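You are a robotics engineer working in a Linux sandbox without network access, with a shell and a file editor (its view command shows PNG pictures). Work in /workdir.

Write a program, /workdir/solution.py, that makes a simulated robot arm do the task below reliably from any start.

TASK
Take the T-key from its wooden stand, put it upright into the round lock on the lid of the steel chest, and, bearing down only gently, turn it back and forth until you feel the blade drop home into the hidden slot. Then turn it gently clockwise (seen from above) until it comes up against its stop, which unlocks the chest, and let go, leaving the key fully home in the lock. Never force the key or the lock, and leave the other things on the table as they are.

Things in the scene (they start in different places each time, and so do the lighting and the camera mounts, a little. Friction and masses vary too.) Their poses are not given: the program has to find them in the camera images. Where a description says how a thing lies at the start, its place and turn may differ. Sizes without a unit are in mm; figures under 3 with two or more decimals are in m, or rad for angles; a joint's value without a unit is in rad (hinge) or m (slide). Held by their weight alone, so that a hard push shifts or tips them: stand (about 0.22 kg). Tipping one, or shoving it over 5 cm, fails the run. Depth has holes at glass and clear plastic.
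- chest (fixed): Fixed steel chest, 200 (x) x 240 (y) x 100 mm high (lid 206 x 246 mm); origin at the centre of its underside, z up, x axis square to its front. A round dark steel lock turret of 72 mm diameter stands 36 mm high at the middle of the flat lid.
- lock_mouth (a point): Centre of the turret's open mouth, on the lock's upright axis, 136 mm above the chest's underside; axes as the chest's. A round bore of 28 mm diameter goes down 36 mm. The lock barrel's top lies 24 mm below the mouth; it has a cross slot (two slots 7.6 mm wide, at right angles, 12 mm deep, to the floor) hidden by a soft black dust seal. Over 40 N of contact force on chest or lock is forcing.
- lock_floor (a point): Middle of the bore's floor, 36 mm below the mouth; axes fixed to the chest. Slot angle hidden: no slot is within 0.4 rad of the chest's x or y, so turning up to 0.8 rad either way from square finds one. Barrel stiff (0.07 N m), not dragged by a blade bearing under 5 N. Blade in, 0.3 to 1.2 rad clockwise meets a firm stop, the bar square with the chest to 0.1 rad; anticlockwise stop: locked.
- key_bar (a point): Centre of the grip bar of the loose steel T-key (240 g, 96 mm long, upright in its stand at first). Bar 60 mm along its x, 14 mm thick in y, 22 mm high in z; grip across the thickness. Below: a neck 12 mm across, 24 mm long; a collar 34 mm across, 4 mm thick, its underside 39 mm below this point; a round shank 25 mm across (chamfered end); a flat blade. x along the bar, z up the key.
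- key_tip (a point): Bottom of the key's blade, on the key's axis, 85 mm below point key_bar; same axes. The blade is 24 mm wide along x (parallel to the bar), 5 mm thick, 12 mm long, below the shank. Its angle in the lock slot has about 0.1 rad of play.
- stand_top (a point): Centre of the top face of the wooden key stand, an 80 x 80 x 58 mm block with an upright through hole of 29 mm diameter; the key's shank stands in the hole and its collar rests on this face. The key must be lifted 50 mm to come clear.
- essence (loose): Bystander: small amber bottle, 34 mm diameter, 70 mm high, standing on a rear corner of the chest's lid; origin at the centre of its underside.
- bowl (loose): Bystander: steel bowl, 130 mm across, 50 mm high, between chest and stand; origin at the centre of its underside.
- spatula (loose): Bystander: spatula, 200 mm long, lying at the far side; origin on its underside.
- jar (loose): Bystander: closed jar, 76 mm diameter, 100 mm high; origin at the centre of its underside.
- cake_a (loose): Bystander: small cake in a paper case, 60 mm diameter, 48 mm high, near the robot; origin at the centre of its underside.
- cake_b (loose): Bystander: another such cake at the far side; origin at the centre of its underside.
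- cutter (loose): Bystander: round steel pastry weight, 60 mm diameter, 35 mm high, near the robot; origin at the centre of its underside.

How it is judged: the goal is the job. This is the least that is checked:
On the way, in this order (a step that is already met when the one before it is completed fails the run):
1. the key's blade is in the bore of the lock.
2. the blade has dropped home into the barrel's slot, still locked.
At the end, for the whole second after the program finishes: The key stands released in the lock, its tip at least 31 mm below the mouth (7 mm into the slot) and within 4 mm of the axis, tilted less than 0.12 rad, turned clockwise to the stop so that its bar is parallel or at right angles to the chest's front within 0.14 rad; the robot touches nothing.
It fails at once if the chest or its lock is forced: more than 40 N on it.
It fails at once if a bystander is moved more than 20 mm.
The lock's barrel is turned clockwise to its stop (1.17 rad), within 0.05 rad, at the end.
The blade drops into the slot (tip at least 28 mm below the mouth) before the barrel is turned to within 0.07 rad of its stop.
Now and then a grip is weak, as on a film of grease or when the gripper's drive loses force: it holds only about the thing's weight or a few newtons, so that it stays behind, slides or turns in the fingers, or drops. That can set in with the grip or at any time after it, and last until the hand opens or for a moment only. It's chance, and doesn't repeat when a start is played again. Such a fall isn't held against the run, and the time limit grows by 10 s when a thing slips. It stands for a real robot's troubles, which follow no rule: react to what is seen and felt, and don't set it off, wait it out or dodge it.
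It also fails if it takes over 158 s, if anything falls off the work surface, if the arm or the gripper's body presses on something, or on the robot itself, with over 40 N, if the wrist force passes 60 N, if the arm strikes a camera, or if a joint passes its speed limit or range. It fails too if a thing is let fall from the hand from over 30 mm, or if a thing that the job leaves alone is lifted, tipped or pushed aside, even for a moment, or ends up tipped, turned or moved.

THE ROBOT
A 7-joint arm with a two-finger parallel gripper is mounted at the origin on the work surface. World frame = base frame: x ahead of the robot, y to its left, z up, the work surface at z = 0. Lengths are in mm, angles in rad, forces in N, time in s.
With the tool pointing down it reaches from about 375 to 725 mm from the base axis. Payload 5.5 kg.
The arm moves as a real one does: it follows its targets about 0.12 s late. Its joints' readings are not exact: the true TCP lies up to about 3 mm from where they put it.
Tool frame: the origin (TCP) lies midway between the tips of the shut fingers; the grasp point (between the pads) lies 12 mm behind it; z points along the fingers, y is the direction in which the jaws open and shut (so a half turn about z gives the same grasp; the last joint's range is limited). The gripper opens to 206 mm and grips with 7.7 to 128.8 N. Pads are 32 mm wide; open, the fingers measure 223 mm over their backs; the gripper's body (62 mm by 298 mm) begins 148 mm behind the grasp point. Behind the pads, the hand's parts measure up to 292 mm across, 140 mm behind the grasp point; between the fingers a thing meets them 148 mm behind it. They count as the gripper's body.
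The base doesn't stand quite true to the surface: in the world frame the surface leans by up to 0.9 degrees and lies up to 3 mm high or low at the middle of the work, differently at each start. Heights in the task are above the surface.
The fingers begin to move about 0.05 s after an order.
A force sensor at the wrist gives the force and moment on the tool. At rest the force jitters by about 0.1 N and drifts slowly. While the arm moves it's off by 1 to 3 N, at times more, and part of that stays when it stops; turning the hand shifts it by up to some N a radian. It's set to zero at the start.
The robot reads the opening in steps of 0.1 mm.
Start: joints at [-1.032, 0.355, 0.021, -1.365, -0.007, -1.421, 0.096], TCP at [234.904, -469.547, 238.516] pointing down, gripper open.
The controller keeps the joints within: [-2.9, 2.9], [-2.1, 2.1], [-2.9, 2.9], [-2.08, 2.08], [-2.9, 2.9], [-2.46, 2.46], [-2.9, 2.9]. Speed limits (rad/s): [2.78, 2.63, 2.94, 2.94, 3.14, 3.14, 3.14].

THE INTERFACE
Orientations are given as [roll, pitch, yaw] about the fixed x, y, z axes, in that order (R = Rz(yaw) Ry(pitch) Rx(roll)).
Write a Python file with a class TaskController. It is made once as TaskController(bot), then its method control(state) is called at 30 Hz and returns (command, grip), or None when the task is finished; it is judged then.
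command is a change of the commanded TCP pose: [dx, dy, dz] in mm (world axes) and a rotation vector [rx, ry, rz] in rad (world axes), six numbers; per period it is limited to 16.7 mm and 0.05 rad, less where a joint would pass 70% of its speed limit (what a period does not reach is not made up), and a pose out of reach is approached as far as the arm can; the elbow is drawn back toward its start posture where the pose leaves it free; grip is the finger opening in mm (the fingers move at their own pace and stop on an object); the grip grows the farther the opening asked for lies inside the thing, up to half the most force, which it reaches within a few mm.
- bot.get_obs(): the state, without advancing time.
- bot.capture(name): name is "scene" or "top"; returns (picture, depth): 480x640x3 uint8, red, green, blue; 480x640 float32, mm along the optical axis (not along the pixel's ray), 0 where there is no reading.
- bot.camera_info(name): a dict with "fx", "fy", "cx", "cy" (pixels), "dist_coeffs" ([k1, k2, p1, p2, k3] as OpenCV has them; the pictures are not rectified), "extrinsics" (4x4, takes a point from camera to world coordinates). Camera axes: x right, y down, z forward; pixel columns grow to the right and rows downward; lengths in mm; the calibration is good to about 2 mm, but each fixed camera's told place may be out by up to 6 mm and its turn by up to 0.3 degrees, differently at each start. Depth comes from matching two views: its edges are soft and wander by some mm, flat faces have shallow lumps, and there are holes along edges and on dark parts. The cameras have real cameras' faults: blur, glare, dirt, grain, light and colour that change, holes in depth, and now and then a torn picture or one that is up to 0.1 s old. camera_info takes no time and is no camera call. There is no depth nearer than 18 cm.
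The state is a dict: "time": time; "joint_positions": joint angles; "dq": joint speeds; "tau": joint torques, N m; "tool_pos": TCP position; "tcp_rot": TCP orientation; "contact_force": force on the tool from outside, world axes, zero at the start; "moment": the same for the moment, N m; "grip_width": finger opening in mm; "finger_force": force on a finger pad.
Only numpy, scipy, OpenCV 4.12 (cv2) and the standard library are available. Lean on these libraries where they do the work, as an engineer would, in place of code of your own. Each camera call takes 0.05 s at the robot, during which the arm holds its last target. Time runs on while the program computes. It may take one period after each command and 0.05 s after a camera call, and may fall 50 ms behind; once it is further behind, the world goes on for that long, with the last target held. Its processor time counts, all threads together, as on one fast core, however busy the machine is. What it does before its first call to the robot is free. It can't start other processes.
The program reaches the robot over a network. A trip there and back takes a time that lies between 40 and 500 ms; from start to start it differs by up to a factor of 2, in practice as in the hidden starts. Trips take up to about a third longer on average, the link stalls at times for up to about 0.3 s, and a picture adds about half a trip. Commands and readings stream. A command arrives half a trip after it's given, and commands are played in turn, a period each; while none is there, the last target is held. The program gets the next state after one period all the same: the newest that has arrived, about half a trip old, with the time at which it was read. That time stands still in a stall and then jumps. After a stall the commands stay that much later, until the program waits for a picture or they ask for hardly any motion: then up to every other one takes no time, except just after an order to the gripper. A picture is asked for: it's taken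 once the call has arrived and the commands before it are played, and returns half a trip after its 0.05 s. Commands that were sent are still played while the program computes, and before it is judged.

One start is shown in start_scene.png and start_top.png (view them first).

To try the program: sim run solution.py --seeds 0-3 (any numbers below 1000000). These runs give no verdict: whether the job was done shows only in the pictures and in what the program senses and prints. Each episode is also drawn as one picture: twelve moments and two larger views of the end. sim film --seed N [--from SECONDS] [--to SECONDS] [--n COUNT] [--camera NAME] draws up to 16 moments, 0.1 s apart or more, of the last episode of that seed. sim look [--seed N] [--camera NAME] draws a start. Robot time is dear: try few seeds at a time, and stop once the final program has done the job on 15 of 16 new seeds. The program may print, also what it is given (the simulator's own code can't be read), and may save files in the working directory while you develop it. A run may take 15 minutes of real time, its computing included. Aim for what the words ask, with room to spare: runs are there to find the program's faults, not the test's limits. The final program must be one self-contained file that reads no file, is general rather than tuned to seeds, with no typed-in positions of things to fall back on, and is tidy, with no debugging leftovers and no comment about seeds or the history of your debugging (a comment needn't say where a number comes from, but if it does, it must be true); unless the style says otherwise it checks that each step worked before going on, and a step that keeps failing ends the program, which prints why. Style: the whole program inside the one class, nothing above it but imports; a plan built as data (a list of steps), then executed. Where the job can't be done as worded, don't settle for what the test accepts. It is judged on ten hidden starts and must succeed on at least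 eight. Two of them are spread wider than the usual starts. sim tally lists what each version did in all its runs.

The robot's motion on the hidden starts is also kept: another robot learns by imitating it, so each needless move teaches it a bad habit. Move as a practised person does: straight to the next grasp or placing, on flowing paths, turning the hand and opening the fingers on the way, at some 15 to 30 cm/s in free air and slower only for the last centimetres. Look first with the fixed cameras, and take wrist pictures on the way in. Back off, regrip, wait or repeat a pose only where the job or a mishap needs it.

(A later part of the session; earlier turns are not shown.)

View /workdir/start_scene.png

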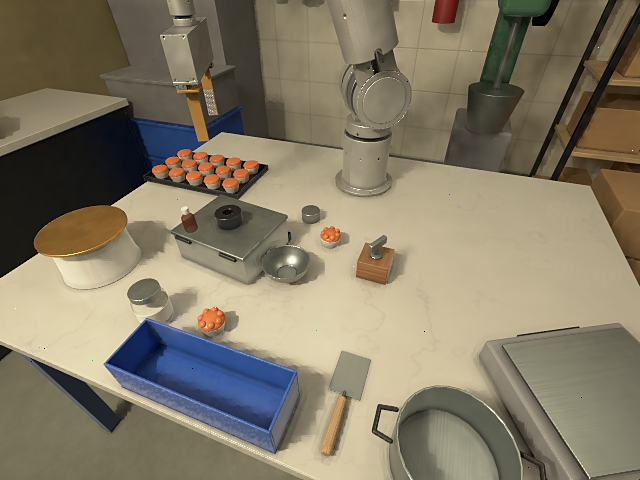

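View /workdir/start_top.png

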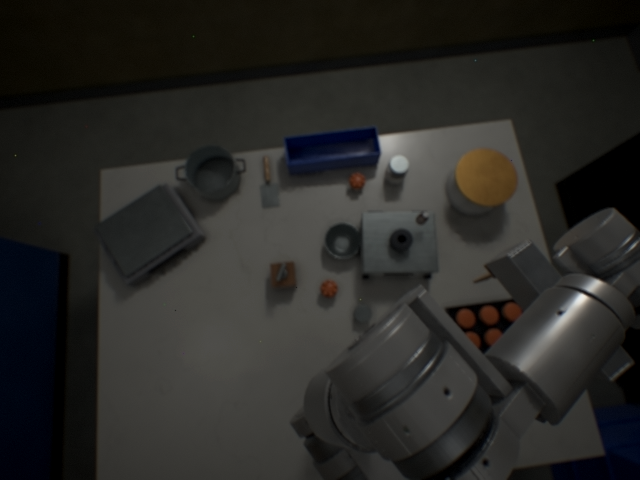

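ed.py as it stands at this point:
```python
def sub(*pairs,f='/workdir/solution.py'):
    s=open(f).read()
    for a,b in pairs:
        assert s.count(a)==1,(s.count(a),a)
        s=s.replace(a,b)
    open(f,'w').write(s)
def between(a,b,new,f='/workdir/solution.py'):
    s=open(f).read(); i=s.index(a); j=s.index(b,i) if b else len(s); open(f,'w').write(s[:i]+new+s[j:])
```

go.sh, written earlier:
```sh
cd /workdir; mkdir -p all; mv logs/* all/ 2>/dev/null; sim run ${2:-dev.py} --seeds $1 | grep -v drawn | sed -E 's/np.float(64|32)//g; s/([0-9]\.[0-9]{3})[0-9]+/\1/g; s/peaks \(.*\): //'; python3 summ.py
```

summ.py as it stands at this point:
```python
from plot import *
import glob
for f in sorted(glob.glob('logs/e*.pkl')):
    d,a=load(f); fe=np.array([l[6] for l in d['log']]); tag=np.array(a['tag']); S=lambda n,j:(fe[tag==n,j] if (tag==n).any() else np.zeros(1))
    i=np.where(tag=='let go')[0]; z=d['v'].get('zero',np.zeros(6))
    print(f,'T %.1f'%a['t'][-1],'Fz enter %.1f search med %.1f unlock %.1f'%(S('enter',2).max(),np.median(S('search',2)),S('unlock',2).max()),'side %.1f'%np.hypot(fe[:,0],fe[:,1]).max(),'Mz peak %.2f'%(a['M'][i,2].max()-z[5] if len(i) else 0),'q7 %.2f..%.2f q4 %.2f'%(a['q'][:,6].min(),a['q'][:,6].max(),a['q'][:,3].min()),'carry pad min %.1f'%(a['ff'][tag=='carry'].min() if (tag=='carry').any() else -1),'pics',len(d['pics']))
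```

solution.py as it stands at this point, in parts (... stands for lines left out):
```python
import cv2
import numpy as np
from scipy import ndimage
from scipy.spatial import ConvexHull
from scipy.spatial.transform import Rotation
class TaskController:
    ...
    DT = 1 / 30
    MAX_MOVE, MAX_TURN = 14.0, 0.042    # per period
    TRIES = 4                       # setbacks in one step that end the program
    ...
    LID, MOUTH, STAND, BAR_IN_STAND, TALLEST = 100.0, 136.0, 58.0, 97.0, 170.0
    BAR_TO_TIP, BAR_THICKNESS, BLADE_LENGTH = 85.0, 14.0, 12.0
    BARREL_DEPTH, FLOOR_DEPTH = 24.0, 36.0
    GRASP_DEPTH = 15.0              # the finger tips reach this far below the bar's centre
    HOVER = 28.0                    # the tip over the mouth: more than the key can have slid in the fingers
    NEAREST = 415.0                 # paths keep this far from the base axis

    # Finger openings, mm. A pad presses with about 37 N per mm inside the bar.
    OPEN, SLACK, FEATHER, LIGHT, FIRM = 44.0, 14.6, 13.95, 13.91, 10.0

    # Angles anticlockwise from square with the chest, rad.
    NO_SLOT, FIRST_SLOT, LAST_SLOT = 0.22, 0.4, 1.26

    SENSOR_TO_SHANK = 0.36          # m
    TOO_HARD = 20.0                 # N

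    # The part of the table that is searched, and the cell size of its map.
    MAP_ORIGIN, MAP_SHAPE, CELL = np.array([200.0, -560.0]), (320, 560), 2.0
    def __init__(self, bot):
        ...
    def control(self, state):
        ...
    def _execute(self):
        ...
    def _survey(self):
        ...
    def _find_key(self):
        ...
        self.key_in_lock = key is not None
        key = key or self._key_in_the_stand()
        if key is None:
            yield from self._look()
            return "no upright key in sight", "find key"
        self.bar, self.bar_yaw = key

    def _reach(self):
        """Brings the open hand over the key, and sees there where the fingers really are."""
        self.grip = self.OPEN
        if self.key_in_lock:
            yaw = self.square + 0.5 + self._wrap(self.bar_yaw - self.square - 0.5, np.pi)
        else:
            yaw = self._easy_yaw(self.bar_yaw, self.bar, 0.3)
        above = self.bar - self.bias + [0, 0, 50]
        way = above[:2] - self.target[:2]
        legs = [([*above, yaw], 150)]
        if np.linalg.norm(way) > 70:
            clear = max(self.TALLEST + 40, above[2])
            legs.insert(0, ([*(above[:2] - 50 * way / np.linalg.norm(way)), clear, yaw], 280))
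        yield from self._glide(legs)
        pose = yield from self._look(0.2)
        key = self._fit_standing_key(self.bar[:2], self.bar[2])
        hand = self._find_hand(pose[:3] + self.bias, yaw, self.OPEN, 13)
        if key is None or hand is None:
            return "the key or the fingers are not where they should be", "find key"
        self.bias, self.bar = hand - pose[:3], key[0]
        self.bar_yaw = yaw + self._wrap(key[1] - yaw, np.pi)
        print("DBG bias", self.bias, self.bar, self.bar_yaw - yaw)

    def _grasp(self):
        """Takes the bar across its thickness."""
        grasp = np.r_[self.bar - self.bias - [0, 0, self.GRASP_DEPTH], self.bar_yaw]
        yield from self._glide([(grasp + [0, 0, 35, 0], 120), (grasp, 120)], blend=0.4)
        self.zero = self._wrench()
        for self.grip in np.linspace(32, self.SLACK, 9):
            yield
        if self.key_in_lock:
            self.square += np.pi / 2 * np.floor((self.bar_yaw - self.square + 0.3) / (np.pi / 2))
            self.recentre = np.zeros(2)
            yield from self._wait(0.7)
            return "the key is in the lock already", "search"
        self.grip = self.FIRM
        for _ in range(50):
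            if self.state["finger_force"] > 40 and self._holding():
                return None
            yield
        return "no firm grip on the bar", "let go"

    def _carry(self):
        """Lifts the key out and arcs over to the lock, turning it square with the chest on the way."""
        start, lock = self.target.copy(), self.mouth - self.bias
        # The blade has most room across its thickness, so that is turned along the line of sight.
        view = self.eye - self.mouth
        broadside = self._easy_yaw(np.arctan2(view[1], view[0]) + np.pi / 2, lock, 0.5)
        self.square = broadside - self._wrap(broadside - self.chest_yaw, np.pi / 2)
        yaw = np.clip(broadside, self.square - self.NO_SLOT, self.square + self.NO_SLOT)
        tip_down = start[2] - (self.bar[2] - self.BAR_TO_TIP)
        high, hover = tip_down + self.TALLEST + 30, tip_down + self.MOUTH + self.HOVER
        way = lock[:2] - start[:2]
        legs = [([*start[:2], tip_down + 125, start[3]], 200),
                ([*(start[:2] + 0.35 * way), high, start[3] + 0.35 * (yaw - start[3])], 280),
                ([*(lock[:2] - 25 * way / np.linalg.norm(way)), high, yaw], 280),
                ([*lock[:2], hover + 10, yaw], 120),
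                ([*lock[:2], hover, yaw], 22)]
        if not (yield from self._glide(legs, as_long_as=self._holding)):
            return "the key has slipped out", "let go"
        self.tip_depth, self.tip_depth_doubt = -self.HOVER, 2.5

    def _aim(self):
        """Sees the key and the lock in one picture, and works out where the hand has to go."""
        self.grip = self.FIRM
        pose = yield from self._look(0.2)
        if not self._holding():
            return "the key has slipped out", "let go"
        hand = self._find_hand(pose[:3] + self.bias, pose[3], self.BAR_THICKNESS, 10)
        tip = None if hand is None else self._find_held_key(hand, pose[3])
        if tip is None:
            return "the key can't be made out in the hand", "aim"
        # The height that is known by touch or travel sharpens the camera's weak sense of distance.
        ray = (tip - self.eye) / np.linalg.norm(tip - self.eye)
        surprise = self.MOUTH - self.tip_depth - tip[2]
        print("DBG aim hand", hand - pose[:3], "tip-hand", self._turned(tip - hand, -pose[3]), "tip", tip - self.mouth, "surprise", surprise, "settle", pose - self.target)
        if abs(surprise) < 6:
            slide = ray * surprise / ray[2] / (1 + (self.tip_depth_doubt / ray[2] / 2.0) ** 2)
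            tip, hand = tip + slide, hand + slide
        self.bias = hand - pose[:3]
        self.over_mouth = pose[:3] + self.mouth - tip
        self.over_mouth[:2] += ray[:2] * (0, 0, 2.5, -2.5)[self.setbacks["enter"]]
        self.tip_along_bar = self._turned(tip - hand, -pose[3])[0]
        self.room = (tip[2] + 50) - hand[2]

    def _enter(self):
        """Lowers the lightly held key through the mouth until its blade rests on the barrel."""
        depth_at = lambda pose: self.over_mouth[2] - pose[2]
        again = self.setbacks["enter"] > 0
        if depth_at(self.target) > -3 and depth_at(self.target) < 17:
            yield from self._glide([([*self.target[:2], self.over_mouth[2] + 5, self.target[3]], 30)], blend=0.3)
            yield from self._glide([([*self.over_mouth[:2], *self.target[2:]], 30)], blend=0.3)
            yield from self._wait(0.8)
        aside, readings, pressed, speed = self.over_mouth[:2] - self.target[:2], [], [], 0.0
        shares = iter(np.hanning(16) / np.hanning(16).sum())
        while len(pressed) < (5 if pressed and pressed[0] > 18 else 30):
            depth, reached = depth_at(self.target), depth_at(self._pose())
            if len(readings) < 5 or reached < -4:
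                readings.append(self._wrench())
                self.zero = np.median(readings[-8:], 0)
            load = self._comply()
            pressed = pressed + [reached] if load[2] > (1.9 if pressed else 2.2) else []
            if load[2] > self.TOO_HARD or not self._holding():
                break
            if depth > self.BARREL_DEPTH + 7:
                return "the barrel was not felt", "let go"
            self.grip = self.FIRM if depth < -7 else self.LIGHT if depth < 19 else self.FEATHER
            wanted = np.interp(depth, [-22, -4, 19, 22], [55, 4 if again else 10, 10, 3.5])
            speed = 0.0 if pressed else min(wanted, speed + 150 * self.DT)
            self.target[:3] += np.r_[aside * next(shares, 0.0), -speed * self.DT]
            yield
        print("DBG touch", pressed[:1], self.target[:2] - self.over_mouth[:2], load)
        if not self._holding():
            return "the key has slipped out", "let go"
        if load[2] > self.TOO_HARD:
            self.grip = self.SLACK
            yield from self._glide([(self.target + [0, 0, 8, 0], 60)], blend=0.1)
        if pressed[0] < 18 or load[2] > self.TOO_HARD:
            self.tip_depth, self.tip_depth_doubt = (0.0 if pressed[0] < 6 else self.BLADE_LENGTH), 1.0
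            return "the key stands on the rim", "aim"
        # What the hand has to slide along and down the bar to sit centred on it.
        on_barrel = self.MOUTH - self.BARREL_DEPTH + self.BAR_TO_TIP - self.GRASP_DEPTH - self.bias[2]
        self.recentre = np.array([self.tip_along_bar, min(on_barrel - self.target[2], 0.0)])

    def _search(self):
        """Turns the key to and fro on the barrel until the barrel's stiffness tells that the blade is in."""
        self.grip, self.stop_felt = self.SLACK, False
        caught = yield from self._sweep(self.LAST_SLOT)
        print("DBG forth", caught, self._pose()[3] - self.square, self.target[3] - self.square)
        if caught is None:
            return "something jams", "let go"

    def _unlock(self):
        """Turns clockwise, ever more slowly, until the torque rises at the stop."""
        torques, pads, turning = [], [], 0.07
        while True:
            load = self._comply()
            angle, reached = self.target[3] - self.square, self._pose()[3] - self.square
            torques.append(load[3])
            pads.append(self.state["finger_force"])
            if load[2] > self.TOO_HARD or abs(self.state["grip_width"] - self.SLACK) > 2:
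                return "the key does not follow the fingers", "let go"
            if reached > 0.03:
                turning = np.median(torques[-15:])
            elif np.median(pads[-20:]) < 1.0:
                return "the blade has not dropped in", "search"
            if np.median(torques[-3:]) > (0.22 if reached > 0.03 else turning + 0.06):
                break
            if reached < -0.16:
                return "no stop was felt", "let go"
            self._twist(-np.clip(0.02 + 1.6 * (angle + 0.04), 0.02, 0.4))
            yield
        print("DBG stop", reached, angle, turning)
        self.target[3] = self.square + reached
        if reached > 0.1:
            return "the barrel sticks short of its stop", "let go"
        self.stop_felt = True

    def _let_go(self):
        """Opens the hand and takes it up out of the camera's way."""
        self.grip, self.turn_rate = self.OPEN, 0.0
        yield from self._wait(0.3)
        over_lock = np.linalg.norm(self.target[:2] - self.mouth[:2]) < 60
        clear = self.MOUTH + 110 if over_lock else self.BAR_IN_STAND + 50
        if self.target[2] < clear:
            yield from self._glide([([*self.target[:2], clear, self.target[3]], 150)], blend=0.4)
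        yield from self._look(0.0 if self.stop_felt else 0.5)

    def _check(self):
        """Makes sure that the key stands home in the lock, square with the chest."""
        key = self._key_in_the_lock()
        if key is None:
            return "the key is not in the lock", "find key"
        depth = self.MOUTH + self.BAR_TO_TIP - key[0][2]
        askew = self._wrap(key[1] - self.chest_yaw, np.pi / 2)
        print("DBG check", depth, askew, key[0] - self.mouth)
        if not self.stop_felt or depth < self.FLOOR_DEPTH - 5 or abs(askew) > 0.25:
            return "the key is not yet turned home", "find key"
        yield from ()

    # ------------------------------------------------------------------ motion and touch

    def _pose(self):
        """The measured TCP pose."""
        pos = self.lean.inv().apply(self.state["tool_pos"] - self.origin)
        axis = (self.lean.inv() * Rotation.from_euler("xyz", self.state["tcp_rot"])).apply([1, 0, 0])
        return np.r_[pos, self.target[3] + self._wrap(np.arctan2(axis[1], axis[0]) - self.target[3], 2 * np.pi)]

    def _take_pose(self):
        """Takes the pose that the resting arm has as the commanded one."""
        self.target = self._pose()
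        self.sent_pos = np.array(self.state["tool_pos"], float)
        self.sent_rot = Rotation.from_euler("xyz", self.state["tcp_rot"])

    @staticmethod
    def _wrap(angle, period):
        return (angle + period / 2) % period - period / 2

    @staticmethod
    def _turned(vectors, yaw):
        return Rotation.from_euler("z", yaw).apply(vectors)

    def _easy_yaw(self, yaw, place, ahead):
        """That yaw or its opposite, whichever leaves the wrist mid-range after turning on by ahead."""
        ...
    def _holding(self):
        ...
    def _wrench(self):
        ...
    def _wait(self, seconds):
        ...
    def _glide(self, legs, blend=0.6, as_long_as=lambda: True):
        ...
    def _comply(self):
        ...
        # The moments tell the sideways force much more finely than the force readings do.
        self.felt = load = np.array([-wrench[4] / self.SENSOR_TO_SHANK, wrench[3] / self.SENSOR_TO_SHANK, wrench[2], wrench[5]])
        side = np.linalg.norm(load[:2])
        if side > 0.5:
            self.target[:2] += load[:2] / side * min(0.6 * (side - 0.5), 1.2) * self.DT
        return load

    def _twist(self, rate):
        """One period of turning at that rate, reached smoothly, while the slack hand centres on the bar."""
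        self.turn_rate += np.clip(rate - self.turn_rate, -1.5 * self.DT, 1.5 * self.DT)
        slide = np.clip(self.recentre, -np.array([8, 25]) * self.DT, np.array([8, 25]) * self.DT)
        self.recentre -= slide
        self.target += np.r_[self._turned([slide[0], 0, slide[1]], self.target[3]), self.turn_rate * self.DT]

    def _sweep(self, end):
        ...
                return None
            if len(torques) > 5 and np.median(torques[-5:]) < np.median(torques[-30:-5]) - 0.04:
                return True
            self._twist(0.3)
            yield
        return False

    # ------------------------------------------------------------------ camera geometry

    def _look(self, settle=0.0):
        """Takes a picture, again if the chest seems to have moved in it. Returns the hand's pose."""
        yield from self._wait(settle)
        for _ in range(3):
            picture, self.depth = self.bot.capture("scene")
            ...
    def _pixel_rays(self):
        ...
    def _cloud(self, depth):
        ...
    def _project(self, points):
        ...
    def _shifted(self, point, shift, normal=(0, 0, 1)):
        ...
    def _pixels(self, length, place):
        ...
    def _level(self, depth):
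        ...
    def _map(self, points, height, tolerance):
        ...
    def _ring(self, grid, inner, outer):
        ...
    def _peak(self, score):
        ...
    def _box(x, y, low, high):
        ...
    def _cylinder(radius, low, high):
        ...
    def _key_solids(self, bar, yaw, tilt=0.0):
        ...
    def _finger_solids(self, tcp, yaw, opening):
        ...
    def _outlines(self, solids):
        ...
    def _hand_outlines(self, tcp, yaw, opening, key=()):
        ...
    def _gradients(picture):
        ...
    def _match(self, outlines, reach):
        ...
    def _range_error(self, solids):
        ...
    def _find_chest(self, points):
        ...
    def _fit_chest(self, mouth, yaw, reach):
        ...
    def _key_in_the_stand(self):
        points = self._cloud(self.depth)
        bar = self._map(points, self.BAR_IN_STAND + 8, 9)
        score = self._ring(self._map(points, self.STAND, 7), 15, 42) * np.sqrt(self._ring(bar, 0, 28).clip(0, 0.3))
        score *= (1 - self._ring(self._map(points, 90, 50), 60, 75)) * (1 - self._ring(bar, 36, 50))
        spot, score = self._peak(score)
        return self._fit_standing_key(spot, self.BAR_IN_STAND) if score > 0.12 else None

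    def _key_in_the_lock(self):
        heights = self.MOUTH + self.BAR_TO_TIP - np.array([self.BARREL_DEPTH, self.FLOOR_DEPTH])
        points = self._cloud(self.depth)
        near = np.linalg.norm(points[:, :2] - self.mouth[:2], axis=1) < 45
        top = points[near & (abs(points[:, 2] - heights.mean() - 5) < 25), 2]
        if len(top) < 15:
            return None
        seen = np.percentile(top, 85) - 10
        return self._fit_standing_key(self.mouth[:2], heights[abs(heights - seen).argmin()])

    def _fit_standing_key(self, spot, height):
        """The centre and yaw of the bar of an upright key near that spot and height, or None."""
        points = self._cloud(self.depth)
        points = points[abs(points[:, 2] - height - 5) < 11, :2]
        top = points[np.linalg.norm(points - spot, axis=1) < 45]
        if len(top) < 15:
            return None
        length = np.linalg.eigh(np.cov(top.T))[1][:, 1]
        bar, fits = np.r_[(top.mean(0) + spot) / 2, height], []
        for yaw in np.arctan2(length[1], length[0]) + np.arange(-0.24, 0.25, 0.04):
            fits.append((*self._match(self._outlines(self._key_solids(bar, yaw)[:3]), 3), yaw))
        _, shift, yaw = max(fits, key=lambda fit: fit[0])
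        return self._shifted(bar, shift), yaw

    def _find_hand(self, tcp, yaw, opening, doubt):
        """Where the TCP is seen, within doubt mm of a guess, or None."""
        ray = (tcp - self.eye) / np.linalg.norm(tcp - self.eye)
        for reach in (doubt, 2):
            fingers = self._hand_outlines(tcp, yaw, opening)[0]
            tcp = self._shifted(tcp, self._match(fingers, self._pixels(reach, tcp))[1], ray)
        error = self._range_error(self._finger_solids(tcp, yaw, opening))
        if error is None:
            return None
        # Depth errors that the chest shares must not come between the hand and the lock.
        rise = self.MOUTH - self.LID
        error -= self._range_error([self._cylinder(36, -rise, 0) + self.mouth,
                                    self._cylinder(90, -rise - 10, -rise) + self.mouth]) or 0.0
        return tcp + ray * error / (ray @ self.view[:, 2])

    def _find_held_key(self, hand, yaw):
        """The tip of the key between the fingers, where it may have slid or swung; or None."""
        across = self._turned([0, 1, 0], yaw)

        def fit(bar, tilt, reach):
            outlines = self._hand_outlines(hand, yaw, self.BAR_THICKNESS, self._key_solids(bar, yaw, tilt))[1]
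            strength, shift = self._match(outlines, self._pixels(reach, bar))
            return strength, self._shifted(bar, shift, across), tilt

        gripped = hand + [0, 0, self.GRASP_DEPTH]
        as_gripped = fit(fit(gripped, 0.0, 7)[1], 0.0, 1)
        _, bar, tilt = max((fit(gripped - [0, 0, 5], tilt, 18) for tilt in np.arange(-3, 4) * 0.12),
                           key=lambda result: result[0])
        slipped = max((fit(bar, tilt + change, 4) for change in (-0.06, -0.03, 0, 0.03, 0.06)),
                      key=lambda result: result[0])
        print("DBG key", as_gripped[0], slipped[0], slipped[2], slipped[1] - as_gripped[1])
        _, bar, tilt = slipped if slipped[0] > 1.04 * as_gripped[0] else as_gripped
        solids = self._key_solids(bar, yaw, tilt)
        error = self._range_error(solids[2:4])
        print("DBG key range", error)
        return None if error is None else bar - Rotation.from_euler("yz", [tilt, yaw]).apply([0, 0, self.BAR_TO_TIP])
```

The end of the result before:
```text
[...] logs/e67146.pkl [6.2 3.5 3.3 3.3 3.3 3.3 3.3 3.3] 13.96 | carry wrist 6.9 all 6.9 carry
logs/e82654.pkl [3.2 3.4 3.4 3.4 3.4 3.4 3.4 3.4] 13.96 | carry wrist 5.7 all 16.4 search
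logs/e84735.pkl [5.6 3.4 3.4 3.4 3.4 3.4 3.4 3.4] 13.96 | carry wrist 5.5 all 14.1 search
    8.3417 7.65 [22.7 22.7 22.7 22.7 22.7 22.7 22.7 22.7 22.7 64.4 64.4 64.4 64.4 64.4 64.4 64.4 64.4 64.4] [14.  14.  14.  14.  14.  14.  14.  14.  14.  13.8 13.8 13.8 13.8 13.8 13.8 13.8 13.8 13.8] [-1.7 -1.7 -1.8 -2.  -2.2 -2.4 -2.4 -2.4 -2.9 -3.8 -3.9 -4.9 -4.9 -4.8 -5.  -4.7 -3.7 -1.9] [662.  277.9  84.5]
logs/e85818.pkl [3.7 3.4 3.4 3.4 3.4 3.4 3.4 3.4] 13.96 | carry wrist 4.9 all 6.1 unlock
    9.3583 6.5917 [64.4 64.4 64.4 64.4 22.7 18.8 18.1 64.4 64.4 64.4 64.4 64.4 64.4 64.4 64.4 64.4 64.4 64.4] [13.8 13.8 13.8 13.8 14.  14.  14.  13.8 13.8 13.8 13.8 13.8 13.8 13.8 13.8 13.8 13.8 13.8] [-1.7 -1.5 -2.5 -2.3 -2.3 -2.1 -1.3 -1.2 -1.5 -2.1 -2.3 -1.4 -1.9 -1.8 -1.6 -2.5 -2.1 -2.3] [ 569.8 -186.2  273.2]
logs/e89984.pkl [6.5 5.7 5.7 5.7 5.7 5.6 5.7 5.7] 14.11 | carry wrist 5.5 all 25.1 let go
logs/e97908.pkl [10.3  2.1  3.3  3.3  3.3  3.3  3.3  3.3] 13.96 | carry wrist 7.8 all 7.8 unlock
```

```bash
cd /workdir; python3 plot.py logs/e82654.pkl 14.5 60 v.png; python3 plot.py logs/e84735.pkl 16 60 v1.png; python3 -c "
import cv2,numpy as np
I=[cv2.imread(f) for f in ('v.png','v1.png')]
cv2.imwrite('v.png',np.vstack([i[k*210:k*210+210] for i in I for k in (0,1,2,3)]))"
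```

View /workdir/v.png

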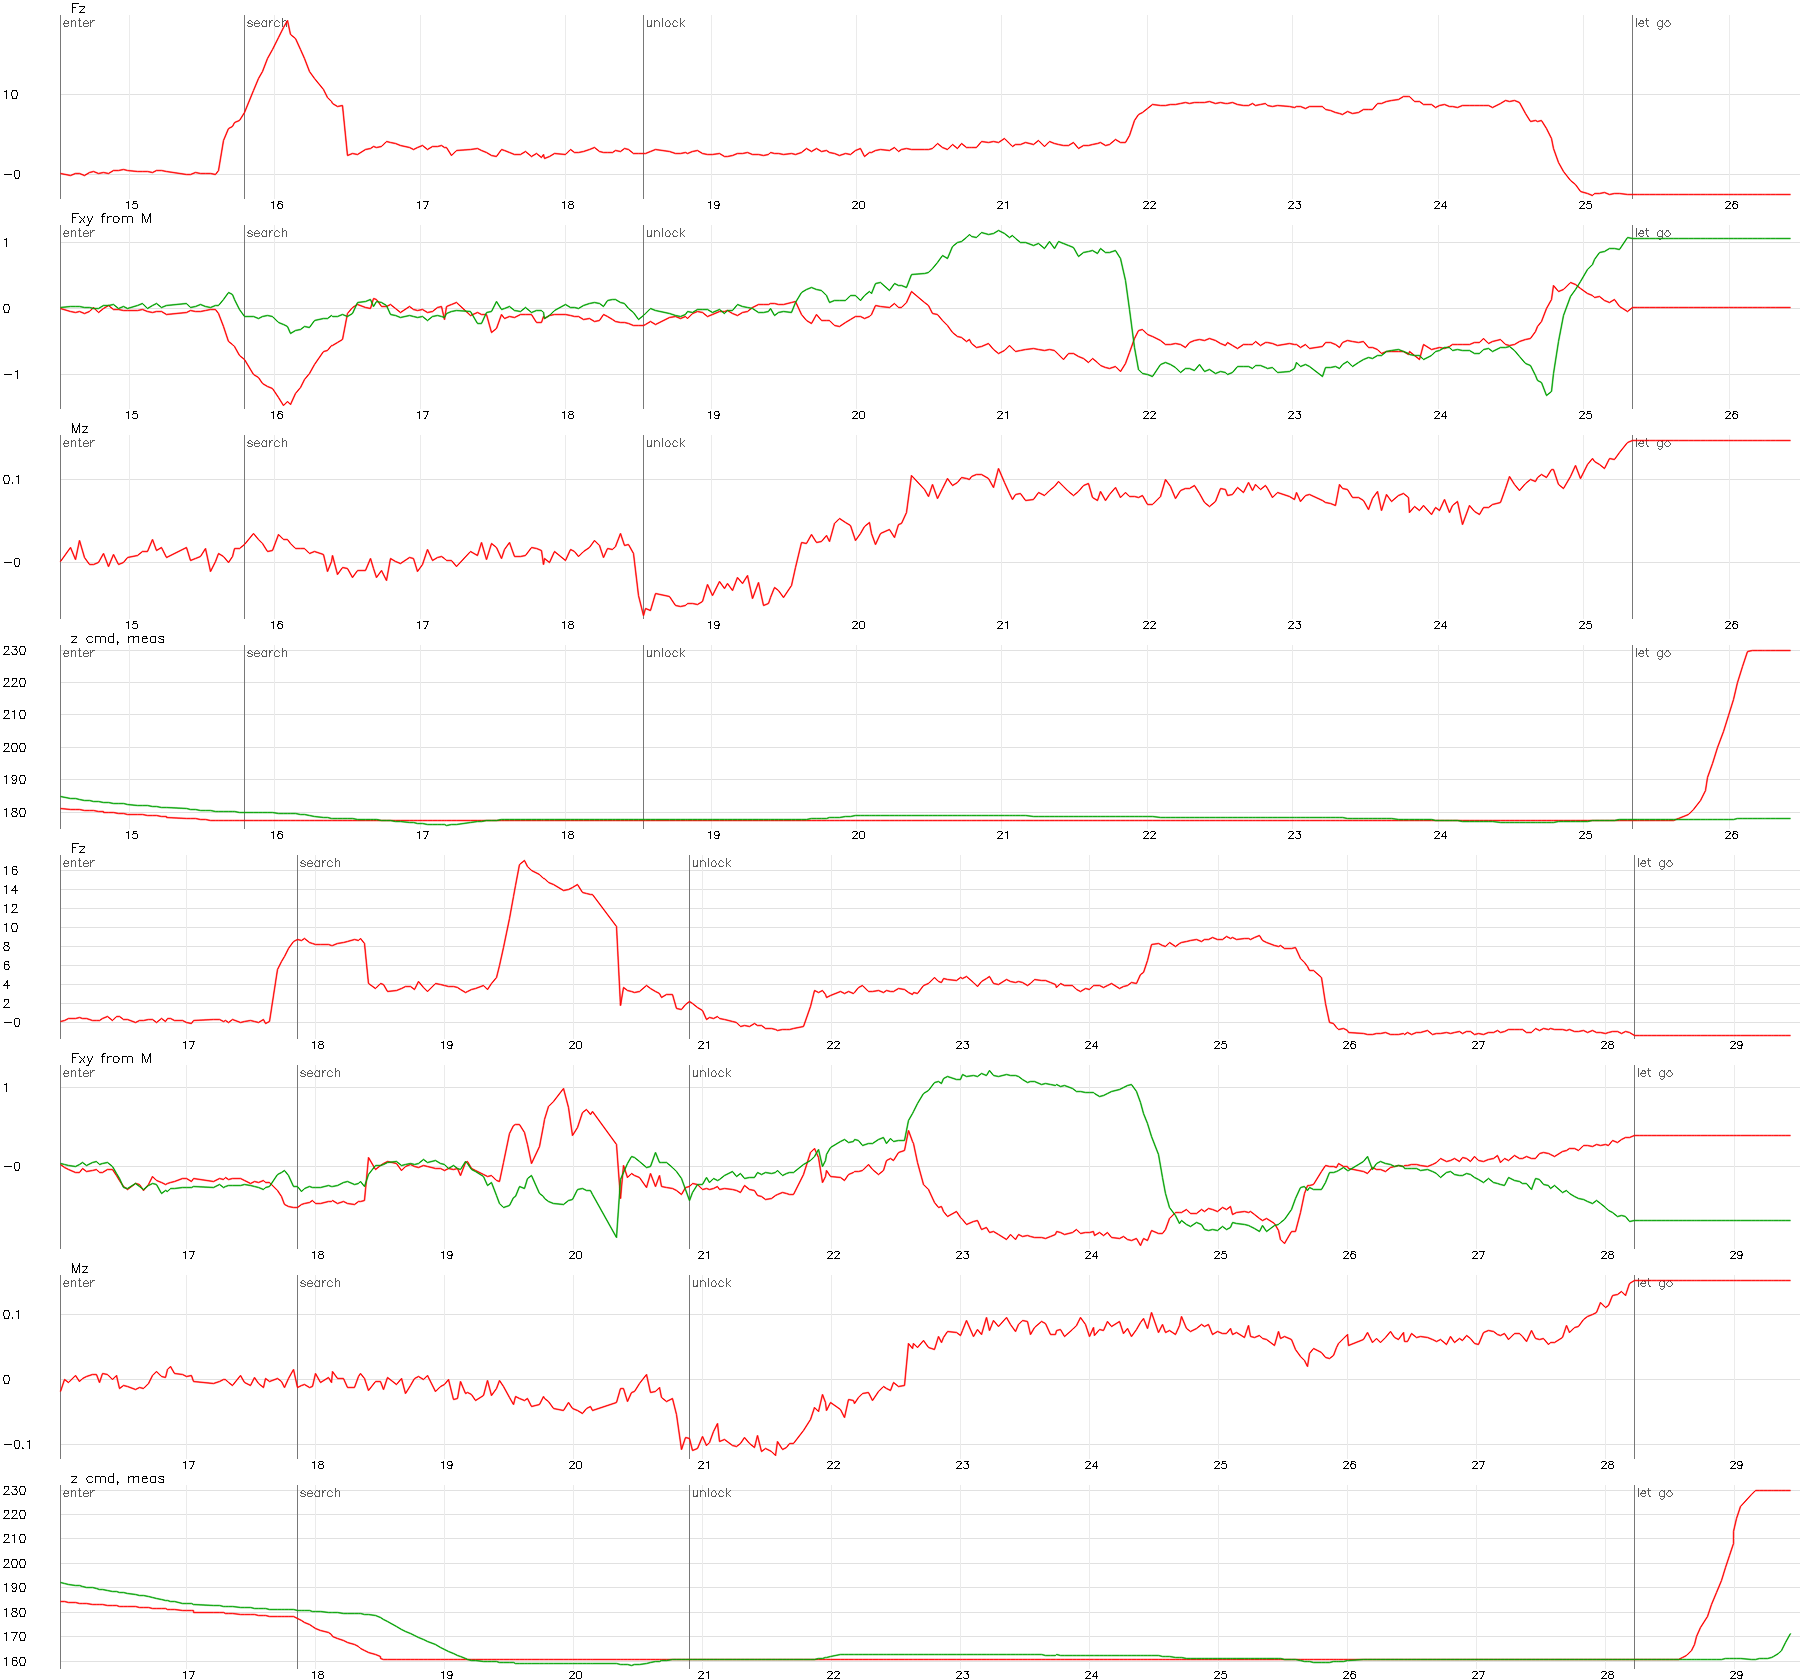

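```bash
cd /workdir; python3 - <<'E'
from ed import *
between("    def _reach(self):","    # ------------------------------------------------------------------ motion and touch",'''    def _reach(self):
        """Brings the open hand over the key, and sees there where the fingers really are."""
        if self.key_in_lock:
            # The key may lean in the bore; fingers closing on the lock's axis stand it up.
            self.grip, self.bar[:2] = self.WIDE, self.mouth[:2]
            yaw = self.square + 0.5 + self._wrap(self.bar_yaw - self.square - 0.5, np.pi)
        else:
            self.grip, yaw = self.OPEN, self._easy_yaw(self.bar_yaw, self.bar, 0.3)
        above = self.bar - self.bias + [0, 0, 50]
        way = above[:2] - self.target[:2]
        legs = [([*above[:2], above[2] + 8, yaw], 170), ([*above, yaw], 40)]
        if np.linalg.norm(way) > 70:
            clear = max(self.TALLEST + 40, above[2])
            legs.insert(0, ([*(above[:2] - 45 * way / np.linalg.norm(way)), clear, yaw], 280))
        yield from self._glide(legs)
        pose = yield from self._look(0.15)
        hand = self._find_hand(pose[:3] + self.bias, yaw, self.grip, 13)
        key = (self.bar, yaw) if self.key_in_lock else self._fit_standing_key(self.bar[:2], self.bar[2])
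        if key is None or hand is None:
            return "the key or the fingers are not where they should be", "find key"
        self.bias, self.bar = hand - pose[:3], key[0]
        self.bar_yaw = yaw + self._wrap(key[1] - yaw, np.pi)
        print("DBG bias", self.bias, self.bar, self.bar_yaw - yaw)

    def _grasp(self):
        """Takes the bar across its thickness."""
        grasp = np.r_[self.bar - self.bias - [0, 0, self.GRASP_DEPTH], self.bar_yaw]
        yield from self._glide([(grasp + [0, 0, 35, 0], 120), (grasp, 120)], blend=0.4)
        if self.key_in_lock:
            return (yield from self._take_up_in_lock())
        for self.grip in np.linspace(32, self.FIRM, 10):
            yield
        for _ in range(45):
            if self.state["finger_force"] > 40 and self._holding():
                return None
            yield
        return "no firm grip on the bar", "let go"

    def _take_up_in_lock(self):
        """Closes the fingers slowly on a key that stands in the lock, yielding to it."""
        yield from self._wait(0.6)
        self.zero, self.recentre = self._wrench(), np.zeros(2)
        self.square += np.pi / 2 * np.floor((self.bar_yaw - self.square + 0.3) / (np.pi / 2))
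        for self.grip in np.r_[np.linspace(self.WIDE, 24, 20), np.linspace(24, self.SLACK, 30), [self.SLACK] * 30]:
            self._comply()
            yield
        return "the key is in the lock already", "search"

    def _carry(self):
        """Lifts the key out and arcs over to the lock, turning it square with the chest on the way."""
        start, lock = self.target.copy(), self.mouth - self.bias
        # The blade has most room across its thickness, so that is turned along the line of sight.
        view = self.eye - self.mouth
        broadside = self._easy_yaw(np.arctan2(view[1], view[0]) + np.pi / 2, lock, 0.5)
        self.square = broadside - self._wrap(broadside - self.chest_yaw, np.pi / 2)
        yaw = np.clip(broadside, self.square - self.NO_SLOT, self.square + self.NO_SLOT)
        self.tip_to_tcp = start[2] - (self.bar[2] - self.BAR_TO_TIP)
        high, hover = self.tip_to_tcp + self.TALLEST + 30, self.tip_to_tcp + self.MOUTH + self.HOVER
        way = lock[:2] - start[:2]
        legs = [([*start[:2], self.tip_to_tcp + 125, start[3]], 200),
                ([*(start[:2] + 0.35 * way), high, start[3] + 0.35 * (yaw - start[3])], 280),
                ([*(lock[:2] - 25 * way / np.linalg.norm(way)), high, yaw], 280),
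                ([*lock[:2], hover + 10, yaw], 120),
                ([*lock[:2], hover, yaw], 22)]
        if not (yield from self._glide(legs, as_long_as=self._holding)):
            return "the key has slipped out", "let go"
        self.tip_height, self.tip_height_doubt = self.MOUTH + self.HOVER, 2.5

    def _aim(self):
        """Sees the key and the lock in one picture, and works out where the hand has to go."""
        pose = yield from self._look(0.2)
        if not self._holding():
            return "the key has slipped out", "let go"
        hand = self._find_hand(pose[:3] + self.bias, pose[3], self.BAR_THICKNESS, 9, with_key=True)
        tip = None if hand is None else self._find_held_key(hand, pose[3])
        if tip is None:
            return "the key can't be made out in the hand", "aim"
        # The height that is known by travel or touch sharpens the camera's weak sense of distance.
        ray = (tip - self.eye) / np.linalg.norm(tip - self.eye)
        surprise = self.tip_height - tip[2]
        print("DBG aim hand", hand - pose[:3], "tip-hand", self._turned(tip - hand, -pose[3]), "tip", tip - self.mouth, "surprise", surprise, "settle", pose - self.target)
        self.tip_along_bar = self._turned(tip - hand, -pose[3])[0]
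        if abs(surprise) < 6:
            tip = tip + ray * surprise / ray[2] / (1 + (self.tip_height_doubt / ray[2] / 2.0) ** 2)
        self.at_mouth = pose[:3] + self.mouth - tip
        self.at_mouth[:2] += ray[:2] * (0, 0, 2.5, -2.5)[self.setbacks["enter"]]

    def _enter(self):
        """Lowers the lightly held key through the mouth until its shank is well inside the bore."""
        top_speed = 10.0
        if -3 < self.at_mouth[2] - self.target[2] < 20:
            self.grip, top_speed, lifted = self.FIRM, 5.0, self.at_mouth[2] + 8
            yield from self._glide([([*self.target[:2], lifted, self.target[3]], 30)], blend=0.4)
            yield from self._wait(0.6)
        aside, shares = self.at_mouth[:2] - self.target[:2], iter(np.hanning(16) / np.hanning(16).sum())
        readings, pressed, speed, inside = [], [], 0.0, self.BLADE_LENGTH + 5
        for _ in range(round(15 / self.DT)):
            depth, reached = self.at_mouth[2] - self.target[2], self.at_mouth[2] - self._pose()[2]
            if len(readings) < 5 or reached < -4:
                readings.append(self._wrench())
                self.zero = np.median(readings[-8:], 0)
            load = self._comply()
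            pressed = pressed + [reached] if load[2] > (1.7 if pressed else 2.0) else []
            if not self._holding():
                return "the key has slipped out", "let go"
            if (pressed[0] if pressed else reached) > inside:
                break
            if len(pressed) > 40 or load[2] > self.TOO_HARD:
                self.tip_height, self.tip_height_doubt = self.MOUTH - self.BLADE_LENGTH * (pressed[0] > 6), 1.0
                self.target[2] += 4.0 * (load[2] > self.TOO_HARD)
                return "the key stands on the rim", "aim"
            self.grip = self.FIRM if depth < -7 else self.LIGHT
            wanted = np.interp(depth, [-22, -4, 14, self.BARREL_DEPTH - 3, self.BARREL_DEPTH - 2],
                               [55, top_speed, top_speed, 4, 0])
            speed = 0.0 if pressed else min(wanted, speed + 150 * self.DT)
            self.target[:3] += np.r_[aside * next(shares, 0.0), -speed * self.DT]
            yield
        else:
            return "the key does not go down", "let go"
        print("DBG in", reached, depth, pressed[:1], self.target[:2] - self.at_mouth[:2], load)
        # If the key has slid in the fingers, the hand slides after it during the search.
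        sunk = self.tip_to_tcp + self.MOUTH - self.BARREL_DEPTH - self.target[2]
        self.recentre = np.array([self.tip_along_bar, min(sunk + 2, 0.0) + max(sunk, 0.0)])

    def _search(self):
        """Lets the key rest on the barrel and turns it anticlockwise until the blade is felt to catch.

        If it does not, the way back is part of the search: the unlocking turn finds out.
        """
        self.grip, self.stop_felt, torques = self.SLACK, False, []
        wobble = 1.2 * (self.setbacks["unlock"] > 0)
        yield from self._wait(0.1)
        while self.target[3] - self.square < self.LAST_SLOT - 0.03:
            load = self._comply()
            torques.append(load[3])
            if (load[2] > self.TOO_HARD and len(torques) > 30) or len(torques) * self.DT > 12:
                return "the key jams", "let go"
            if len(torques) > 20 and np.median(torques[-5:]) < np.median(torques[-30:-5]) - 0.04:
                break
            phase = 2 * np.pi * len(torques) * self.DT
            self.target[:2] += wobble * 2 * np.pi * self.DT * np.array([np.cos(phase), np.sin(phase)])
            self._twist(0.3, load)
            yield
        print("DBG forth", self._pose()[3] - self.square, self.target[3] - self.square)

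    def _unlock(self):
        """Turns clockwise, ever more slowly, until the torque rises at the stop."""
        torques, pads, turning = [], [], 0.0
        for _ in range(round(20 / self.DT)):
            load = self._comply()
            angle, reached = self.target[3] - self.square, self._pose()[3] - self.square
            torques.append(load[3])
            pads.append(self.state["finger_force"])
            if load[2] > self.TOO_HARD or abs(self.state["grip_width"] - self.SLACK) > 2:
                return "the key does not follow the fingers", "let go"
            if reached > 0.03:
                turning = np.median(torques[-15:])
            elif np.median(pads[-20:]) < 1.0 or turning < 0.02:
                return "the blade has not dropped in", "search"
            if np.median(torques[-3:]) > (0.22 if reached > 0.03 else turning + 0.06):
                break
            if reached < -0.16:
                return "no stop was felt", "let go"
            self._twist(-np.clip(0.02 + 1.6 * (angle + 0.045), 0.02, 0.4), load)
            yield
        else:
            return "the key jams", "let go"
        print("DBG stop", reached, angle, turning)
        self.target[3] = self.square + reached
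        if reached > 0.06:
            return "the barrel sticks short of its stop", "let go"
        self.stop_felt = True

    def _let_go(self):
        """Opens the hand and takes it up out of the camera's way."""
        self.grip, self.turn_rate = self.OPEN, 0.0
        yield from self._wait(0.3)
        over_lock = np.linalg.norm(self.target[:2] - self.mouth[:2]) < 60
        clear = self.MOUTH + 110 if over_lock else self.BAR_IN_STAND + 50
        if self.target[2] < clear:
            yield from self._glide([([*self.target[:2], clear, self.target[3]], 150)], blend=0.4)

    def _check(self):
        """Makes sure that the key stands home in the lock, square with the chest."""
        for _ in range(2):
            yield from self._look(0.0 if self.stop_felt else 0.5)
            key = self._key_in_the_lock()
            if key is not None:
                bar, askew = key[0], self._wrap(key[1] - self.chest_yaw, np.pi / 2)
                home = self.MOUTH - self.FLOOR_DEPTH + self.BAR_TO_TIP
                print("DBG check", bar - [*self.mouth[:2], home], askew)
                if self.stop_felt and np.linalg.norm(bar - [*self.mouth[:2], home]) < 10 and abs(askew) < 0.25:
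                    return None
            if not self.stop_felt:
                break
        self.stop_felt = False
        return "the key is not turned home in the lock", "find key"

''')
between("    def _twist(self","    # ------------------------------------------------------------------ camera geometry",'''    def _twist(self, rate, load):
        """One period of turning, held back while the key binds. The slack hand centres on the bar meanwhile."""
        rate *= np.interp(np.linalg.norm(load[:2]), [4, 7], [1, 0])
        self.turn_rate += np.clip(rate - self.turn_rate, -1.5 * self.DT, 1.5 * self.DT)
        slide = np.clip(self.recentre, -np.array([8, 25]) * self.DT, np.array([8, 25]) * self.DT)
        self.recentre -= slide
        self.target += np.r_[self._turned([slide[0], 0, slide[1]], self.target[3]), self.turn_rate * self.DT]

''')
between("    def _key_in_the_lock(self):","    def _fit_standing_key",'''    def _key_in_the_lock(self):
        """The key on the barrel or home, whichever the depth bears out better; or None."""
        found = []
        for depth in (self.BARREL_DEPTH, self.FLOOR_DEPTH):
            key = self._fit_standing_key(self.mouth[:2], self.MOUTH - depth + self.BAR_TO_TIP)
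            error = key and self._range_error(self._key_solids(*key)[:1])
            if error is not None:
                print("DBG lock", depth, error, key[0] - self.mouth)
                found.append((abs(error), key))
        return min(found, key=lambda fit: fit[0])[1] if found else None

''')
sub(("OPEN, SLACK, FEATHER, LIGHT, FIRM = 44.0, 14.6, 13.95, 13.91, 10.0","WIDE, OPEN, SLACK, LIGHT, FIRM = 60.0, 44.0, 14.6, 13.91, 10.0"),
("NO_SLOT, FIRST_SLOT, LAST_SLOT = 0.22, 0.4, 1.26","NO_SLOT, LAST_SLOT = 0.22, 1.26"),
("yaw, opening, doubt):","yaw, opening, doubt, with_key=False):"),
("""        for reach in (doubt, 2):
            fingers = self._hand_outlines(tcp, yaw, opening)[0]
            tcp = self._shifted(tcp, self._match(fingers, self._pixels(reach, tcp))[1], ray)
""","""        for reach in (doubt, 2):
            key = self._key_solids(tcp + [0, 0, self.GRASP_DEPTH], yaw) if with_key else ()
            fingers, held = self._hand_outlines(tcp, yaw, opening, key)
            outlines = fingers + held if reach == doubt else fingers
            tcp = self._shifted(tcp, self._match(outlines, self._pixels(reach, tcp))[1], ray)
"""))
E
sed -i "s/search med %.1f/search med %.1f max %.1f/; s/np.median(S('search',2)),/np.median(S('search',2)),S('search',2).max(),/" summ.py
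bash go.sh 9,12-22 | grep -v "DBG key range"
```

```text
seed 9: ran (30.31 s, 0.68 s of it while the program computed)
  {'wrist_N': 6.99, 'joint_speed': 0.48}
  printed:
    DBG bias [-0.75  6.13  0.57] [ 620.83 -186.71   97.  ] 0.007
    DBG key 1.903 1.902 0.0 [ 0.   -0.11 -0.01]
    DBG aim hand [-0.78  4.27  2.14] tip-hand [ -1.06   0.   -70.63] tip [-0.11 -1.25 28.13] surprise -0.134 settle [-0.05 -0.45 -0.81 -0.  ]
    DBG in 17.127 21.006 [] [0. 0.] [-0.01  0.01 -0.06 -0.01]
    DBG forth 1.043 1.239
    DBG stop -0.077 -0.091 0.080
    DBG lock 24.0 14.704 [11.97 -1.37 61.  ]
    DBG lock 36.0 2.085 [ 0.23 -1.2  49.  ]
    DBG check [ 0.23 -1.2   0.  ] 0.000
    The chest is unlocked and the key is home.
    log 89984
seed 12: ran (29.27 s, 0.66 s of it while the program computed)
  {'wrist_N': 6.35, 'joint_speed': 0.21}
  printed:
    DBG bias [-1.09  2.85 -5.26] [ 497.21 -178.6    97.  ] -0.025
    DBG key 1.834 1.834 0.0 [-0.   -0.02 -0.13]
    DBG aim hand [-2.19  1.9  -7.32] tip-hand [ -0.68  -0.   -69.94] tip [-0.84 -2.14 26.36] surprise 1.638 settle [ 0.26 -0.51  0.36  0.  ]
    DBG in 17.031 20.665 [] [-0.  0.] [-0.04 -0.02  0.05 -0.  ]
    DBG forth 1.054 1.234
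    DBG stop -0.068 -0.079 0.081
    DBG lock 36.0 -0.023 [-2.14 -0.84 49.  ]
    DBG check [-2.14 -0.84  0.  ] 0.118
    The chest is unlocked and the key is home.
    log 76200
seed 13: ran (29.75 s, 0.8 s of it while the program computed)
  {'wrist_N': 6.61, 'joint_speed': 0.2}
  printed:
    DBG bias [-7.02 -1.22 -4.04] [ 483.28 -219.83   97.  ] 0.033
    DBG key 2.096 2.092 0.0 [-0.01 -0.13  0.07]
    DBG aim hand [-8.22  2.89 -3.8 ] tip-hand [  1.46   0.   -71.11] tip [-0.89  5.11 27.54] surprise 0.457 settle [ 0.25 -0.46  0.41 -0.  ]
    DBG in 17.108 21.354 [] [-0.03  0.  ] [-1.19  0.01  0.51  0.01]
    DBG forth 0.991 1.233
    DBG stop -0.075 -0.091 0.094
    DBG lock 24.0 15.711 [13.25 -1.28 61.  ]
    DBG lock 36.0 -0.232 [-1.47 -0.36 49.  ]
    DBG check [-1.47 -0.36  0.  ] 0.088
    The chest is unlocked and the key is home.
    log 5922
seed 14: ran (28.73 s, 0.75 s of it while the program computed)
  {'wrist_N': 5.62, 'joint_speed': 0.5}
  printed:
    DBG bias [-0.46  4.93 -3.39] [ 480.38 -275.83   97.  ] 0.017
    DBG key 1.980 1.981 0.0 [ 0.01 -0.07 -0.15]
    DBG aim hand [ 0.08  6.26 -0.05] tip-hand [ -2.26  -0.   -71.02] tip [ 0.07  3.21 30.04] surprise -2.036 settle [-0.01 -0.24 -0.28  0.  ]
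    DBG in 17.114 20.501 [] [-0.    0.01] [-0.13  0.05  0.14  0.  ]
    DBG forth 1.065 1.214
    DBG stop -0.082 -0.092 0.073
    DBG lock 24.0 15.893 [12.22  1.17 61.  ]
    DBG lock 36.0 2.089 [-0.41 -1.11 49.  ]
    DBG check [-0.41 -1.11  0.  ] 0.011
    The chest is unlocked and the key is home.
    log 90507
seed 15: ran (27.67 s, 0.75 s of it while the program computed)
  {'wrist_N': 7.08, 'joint_speed': 0.48}
  printed:
    DBG bias [-1.2   3.83 -2.74] [ 512.9  -201.91   97.  ] 0.000
    DBG key 1.829 1.829 0.0 [-0.   -0.03 -0.14]
    DBG aim hand [-0.78  1.58 -1.91] tip-hand [  0.04  -0.   -69.05] tip [ 0.21 -2.13 29.96] surprise -1.958 settle [-0.21  0.16  0.19  0.  ]
    DBG in 17.292 21.105 [] [0. 0.] [-0.03 -0.01 -0.18  0.01]
    DBG forth 0.740 0.935
    DBG stop -0.063 -0.076 0.082
    DBG lock 24.0 13.448 [12.28 -1.12 61.  ]
    DBG lock 36.0 2.141 [ 0.17 -0.6  49.  ]
    DBG check [ 0.17 -0.6   0.  ] 0.079
    The chest is unlocked and the key is home.
    log 76413
seed 16: ran (29.99 s, 0.67 s of it while the program computed)
  {'wrist_N': 7.24, 'joint_speed': 0.25}
  printed:
    DBG bias [ 4.4   5.11 -2.58] [455.54 184.06  97.  ] -0.018
    DBG key 1.759 1.760 0.0 [-0.05  0.11  0.18]
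    DBG aim hand [ 6.11  7.74 -4.36] tip-hand [ -1.95  -0.   -69.02] tip [ 1.07  4.23 27.55] surprise 0.449 settle [ 0.14 -0.2   0.35  0.  ]
    DBG in 17.006 21.251 [] [ 0. -0.] [-0.04 -0.04 -0.11  0.01]
    DBG forth 1.023 1.235
    DBG stop -0.067 -0.081 0.082
    DBG lock 36.0 1.100 [-1.08 -2.7  49.  ]
    DBG check [-1.08 -2.7   0.  ] -0.012
    The chest is unlocked and the key is home.
    log 1886
seed 17: ran (29.17 s, 0.59 s of it while the program computed)
  {'wrist_N': 5.36, 'joint_speed': 0.18}
  printed:
    DBG bias [5.49 1.97 2.68] [549.42 225.8   97.  ] -0.012
    DBG key 1.581 1.572 0.0 [ 0.04 -0.28 -0.11]
    DBG aim hand [9.26 5.34 0.82] tip-hand [  0.76   0.   -69.82] tip [ 4.06  2.33 26.73] surprise 1.268 settle [ 0.18 -0.29  0.41  0.  ]
    DBG in 17.116 21.542 [] [0. 0.] [-0.02  0.02  0.38  0.01]
    DBG forth 0.820 1.035
    DBG stop -0.077 -0.090 0.076
    DBG lock 36.0 3.543 [ 0.43 -1.42 49.  ]
    DBG check [ 0.43 -1.42  0.  ] -0.065
    The chest is unlocked and the key is home.
    log 86935
seed 18: ran (30.33 s, 0.66 s of it while the program computed)
  {'wrist_N': 7.03, 'joint_speed': 0.2}
  printed:
    DBG bias [-1.88  1.59 -7.18] [ 684.51 -135.9    97.  ] -0.025
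    DBG key 2.100 2.100 0.0 [0.   0.05 0.08]
    DBG aim hand [-4.49  3.96 -8.38] tip-hand [ -1.9   -0.   -69.04] tip [-2.66 -0.12 28.  ] surprise 0.004 settle [ 0.08 -0.59  0.24 -0.  ]
    DBG in 17.159 21.219 [] [-0.02 -0.03] [-0.76 -0.88  0.26 -0.01]
    DBG forth 1.002 1.234
    DBG stop -0.060 -0.074 0.084
    DBG lock 24.0 13.411 [15.82 -0.94 61.  ]
    DBG lock 36.0 -3.472 [-1.91  0.23 49.  ]
    DBG check [-1.91  0.23  0.  ] 0.034
    The chest is unlocked and the key is home.
    log 80715
seed 19: ran (27.77 s, 0.72 s of it while the program computed)
  {'wrist_N': 10.02, 'joint_speed': 0.16}
  printed:
    DBG bias [-1.15  5.74  2.16] [ 593.77 -153.49   97.  ] 0.015
    DBG key 1.925 1.925 0.0 [ 0.    0.1  -0.05]
    DBG aim hand [-2.78  2.71  1.47] tip-hand [  2.91   0.   -70.49] tip [-1.28 -0.58 27.17] surprise 0.826 settle [ 0.22 -0.46  0.36 -0.  ]
    DBG in 17.163 21.158 [] [-0.  0.] [-0.45 -0.16  0.65 -0.  ]
    DBG forth 0.823 1.024
    DBG stop -0.072 -0.086 0.117
    DBG lock 36.0 1.845 [-0.35  1.03 49.  ]
    DBG check [-0.35  1.03  0.  ] 0.021
    The chest is unlocked and the key is home.
    log 99483
seed 20: ran (30.35 s, 0.62 s of it while the program computed)
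  {'wrist_N': 8.95, 'joint_speed': 0.18}
  printed:
    DBG bias [ 1.   -0.47  2.07] [634.58 122.98  97.  ] -0.004
    DBG key 1.637 1.637 0.0 [-0.03  0.01  0.12]
    DBG aim hand [ 0.79 -0.66 -0.67] tip-hand [ -1.03  -0.   -67.03] tip [-1.39 -0.1  27.49] surprise 0.508 settle [-0.02 -0.17 -0.75  0.  ]
    DBG in 17.097 20.917 [] [ 0. -0.] [ 0.   -0.04  0.04  0.  ]
    DBG forth 0.925 1.115
    DBG stop -0.067 -0.082 0.115
    DBG lock 36.0 0.785 [-1.51 -0.35 49.  ]
    DBG check [-1.51 -0.35  0.  ] 0.048
    The chest is unlocked and the key is home.
    log 82430
seed 21: ran (31.42 s, 0.62 s of it while the program computed)
  {'wrist_N': 8.42, 'joint_speed': 0.22}
  printed:
    DBG bias [-6.54 -0.93 -1.74] [441.74 223.59  97.  ] 0.008
    DBG key 1.239 1.237 -0.03 [-0.88  0.38 -0.31]
    DBG aim hand [-5.57 -1.95 -2.27] tip-hand [  1.63  -0.   -72.72] tip [ 2.64 -1.99 24.99] surprise 3.012 settle [ 0.17 -0.32  0.24  0.  ]
    DBG in 17.166 21.279 [] [0. 0.] [ 0.01 -0.04  0.11 -0.01]
    DBG forth 1.015 1.225
    DBG stop -0.063 -0.077 0.112
    DBG lock 36.0 -0.940 [-1.51 -1.16 49.  ]
    DBG check [-1.51 -1.16  0.  ] 0.009
    The chest is unlocked and the key is home.
    log 85994
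seed 22: ran (29.27 s, 0.68 s of it while the program computed)
  {'wrist_N': 5.47, 'joint_speed': 0.45}
  printed:
    DBG bias [-5.92  5.85 -0.98] [ 558.21 -158.02   97.  ] -0.016
    DBG key 1.923 1.919 0.0 [-0.    0.04 -0.2 ]
    DBG aim hand [-4.14  5.14 -2.45] tip-hand [  0.36   0.   -70.1 ] tip [ 1.96 -1.39 26.79] surprise 1.208 settle [ 0.16 -0.32  0.37 -0.  ]
    DBG in 17.069 21.535 [] [0. 0.] [-0.04  0.    0.11 -0.02]
    DBG forth 0.784 0.998
    DBG stop -0.071 -0.085 0.076
    DBG lock 24.0 15.763 [11.99 -0.79 61.  ]
    DBG lock 36.0 1.898 [-0.07 -0.95 49.  ]
    DBG check [-0.07 -0.95  0.  ] -0.002
    The chest is unlocked and the key is home.
    log 92393
12 run
logs/e01886.pkl T 27.3 Fz enter 0.7 search med 2.1 max 2.9 unlock 9.1 side 3.3 Mz peak 0.23 q7 -0.24..1.26 q4 -1.80 carry pad min 64.4 pics 4
logs/e05922.pkl T 27.1 Fz enter 0.8 search med 2.5 max 3.5 unlock 9.5 side 2.3 Mz peak 0.28 q7 -2.04..0.49 q4 -1.61 carry pad min 64.4 pics 4
logs/e76200.pkl T 26.9 Fz enter 0.8 search med 2.9 max 4.0 unlock 9.5 side 1.2 Mz peak 0.24 q7 -2.23..0.57 q4 -1.69 carry pad min 64.4 pics 4
logs/e76413.pkl T 25.1 Fz enter 0.7 search med 2.3 max 3.6 unlock 9.7 side 1.4 Mz peak 0.20 q7 -0.13..2.10 q4 -1.59 carry pad min 64.4 pics 4
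logs/e80715.pkl T 27.6 Fz enter 1.0 search med 2.0 max 2.9 unlock 9.0 side 2.4 Mz peak 0.24 q7 -2.05..0.10 q4 -1.57 carry pad min 64.4 pics 4
logs/e82430.pkl T 27.7 Fz enter 0.5 search med 2.3 max 3.4 unlock 10.4 side 3.6 Mz peak 0.30 q7 -1.36..0.50 q4 -1.65 carry pad min 46.2 pics 4
logs/e85994.pkl T 28.8 Fz enter 0.5 search med 1.9 max 3.4 unlock 10.3 side 3.5 Mz peak 0.29 q7 -1.48..1.18 q4 -1.78 carry pad min 64.4 pics 4
logs/e86935.pkl T 26.6 Fz enter 0.5 search med 2.5 max 3.3 unlock 8.2 side 2.5 Mz peak 0.25 q7 0.10..1.36 q4 -1.75 carry pad min 33.1 pics 4
logs/e89984.pkl T 27.7 Fz enter 0.6 search med 1.8 max 3.0 unlock 9.2 side 1.7 Mz peak 0.23 q7 -0.10..2.05 q4 -1.43 carry pad min 64.3 pics 4
logs/e90507.pkl T 26.4 Fz enter 0.8 search med 2.5 max 3.3 unlock 8.6 side 1.4 Mz peak 0.21 q7 -0.65..1.77 q4 -1.59 carry pad min 64.4 pics 4
logs/e92393.pkl T 26.6 Fz enter 0.7 search med 2.3 max 3.1 unlock 8.2 side 1.3 Mz peak 0.24 q7 -0.66..2.05 q4 -1.51 carry pad min 64.4 pics 4
logs/e99483.pkl T 25.3 Fz enter 0.8 search med 2.5 max 3.4 unlock 12.6 side 3.3 Mz peak 0.30 q7 -1.70..0.10 q4 -1.59 carry pad min 64.4 pics 4
```

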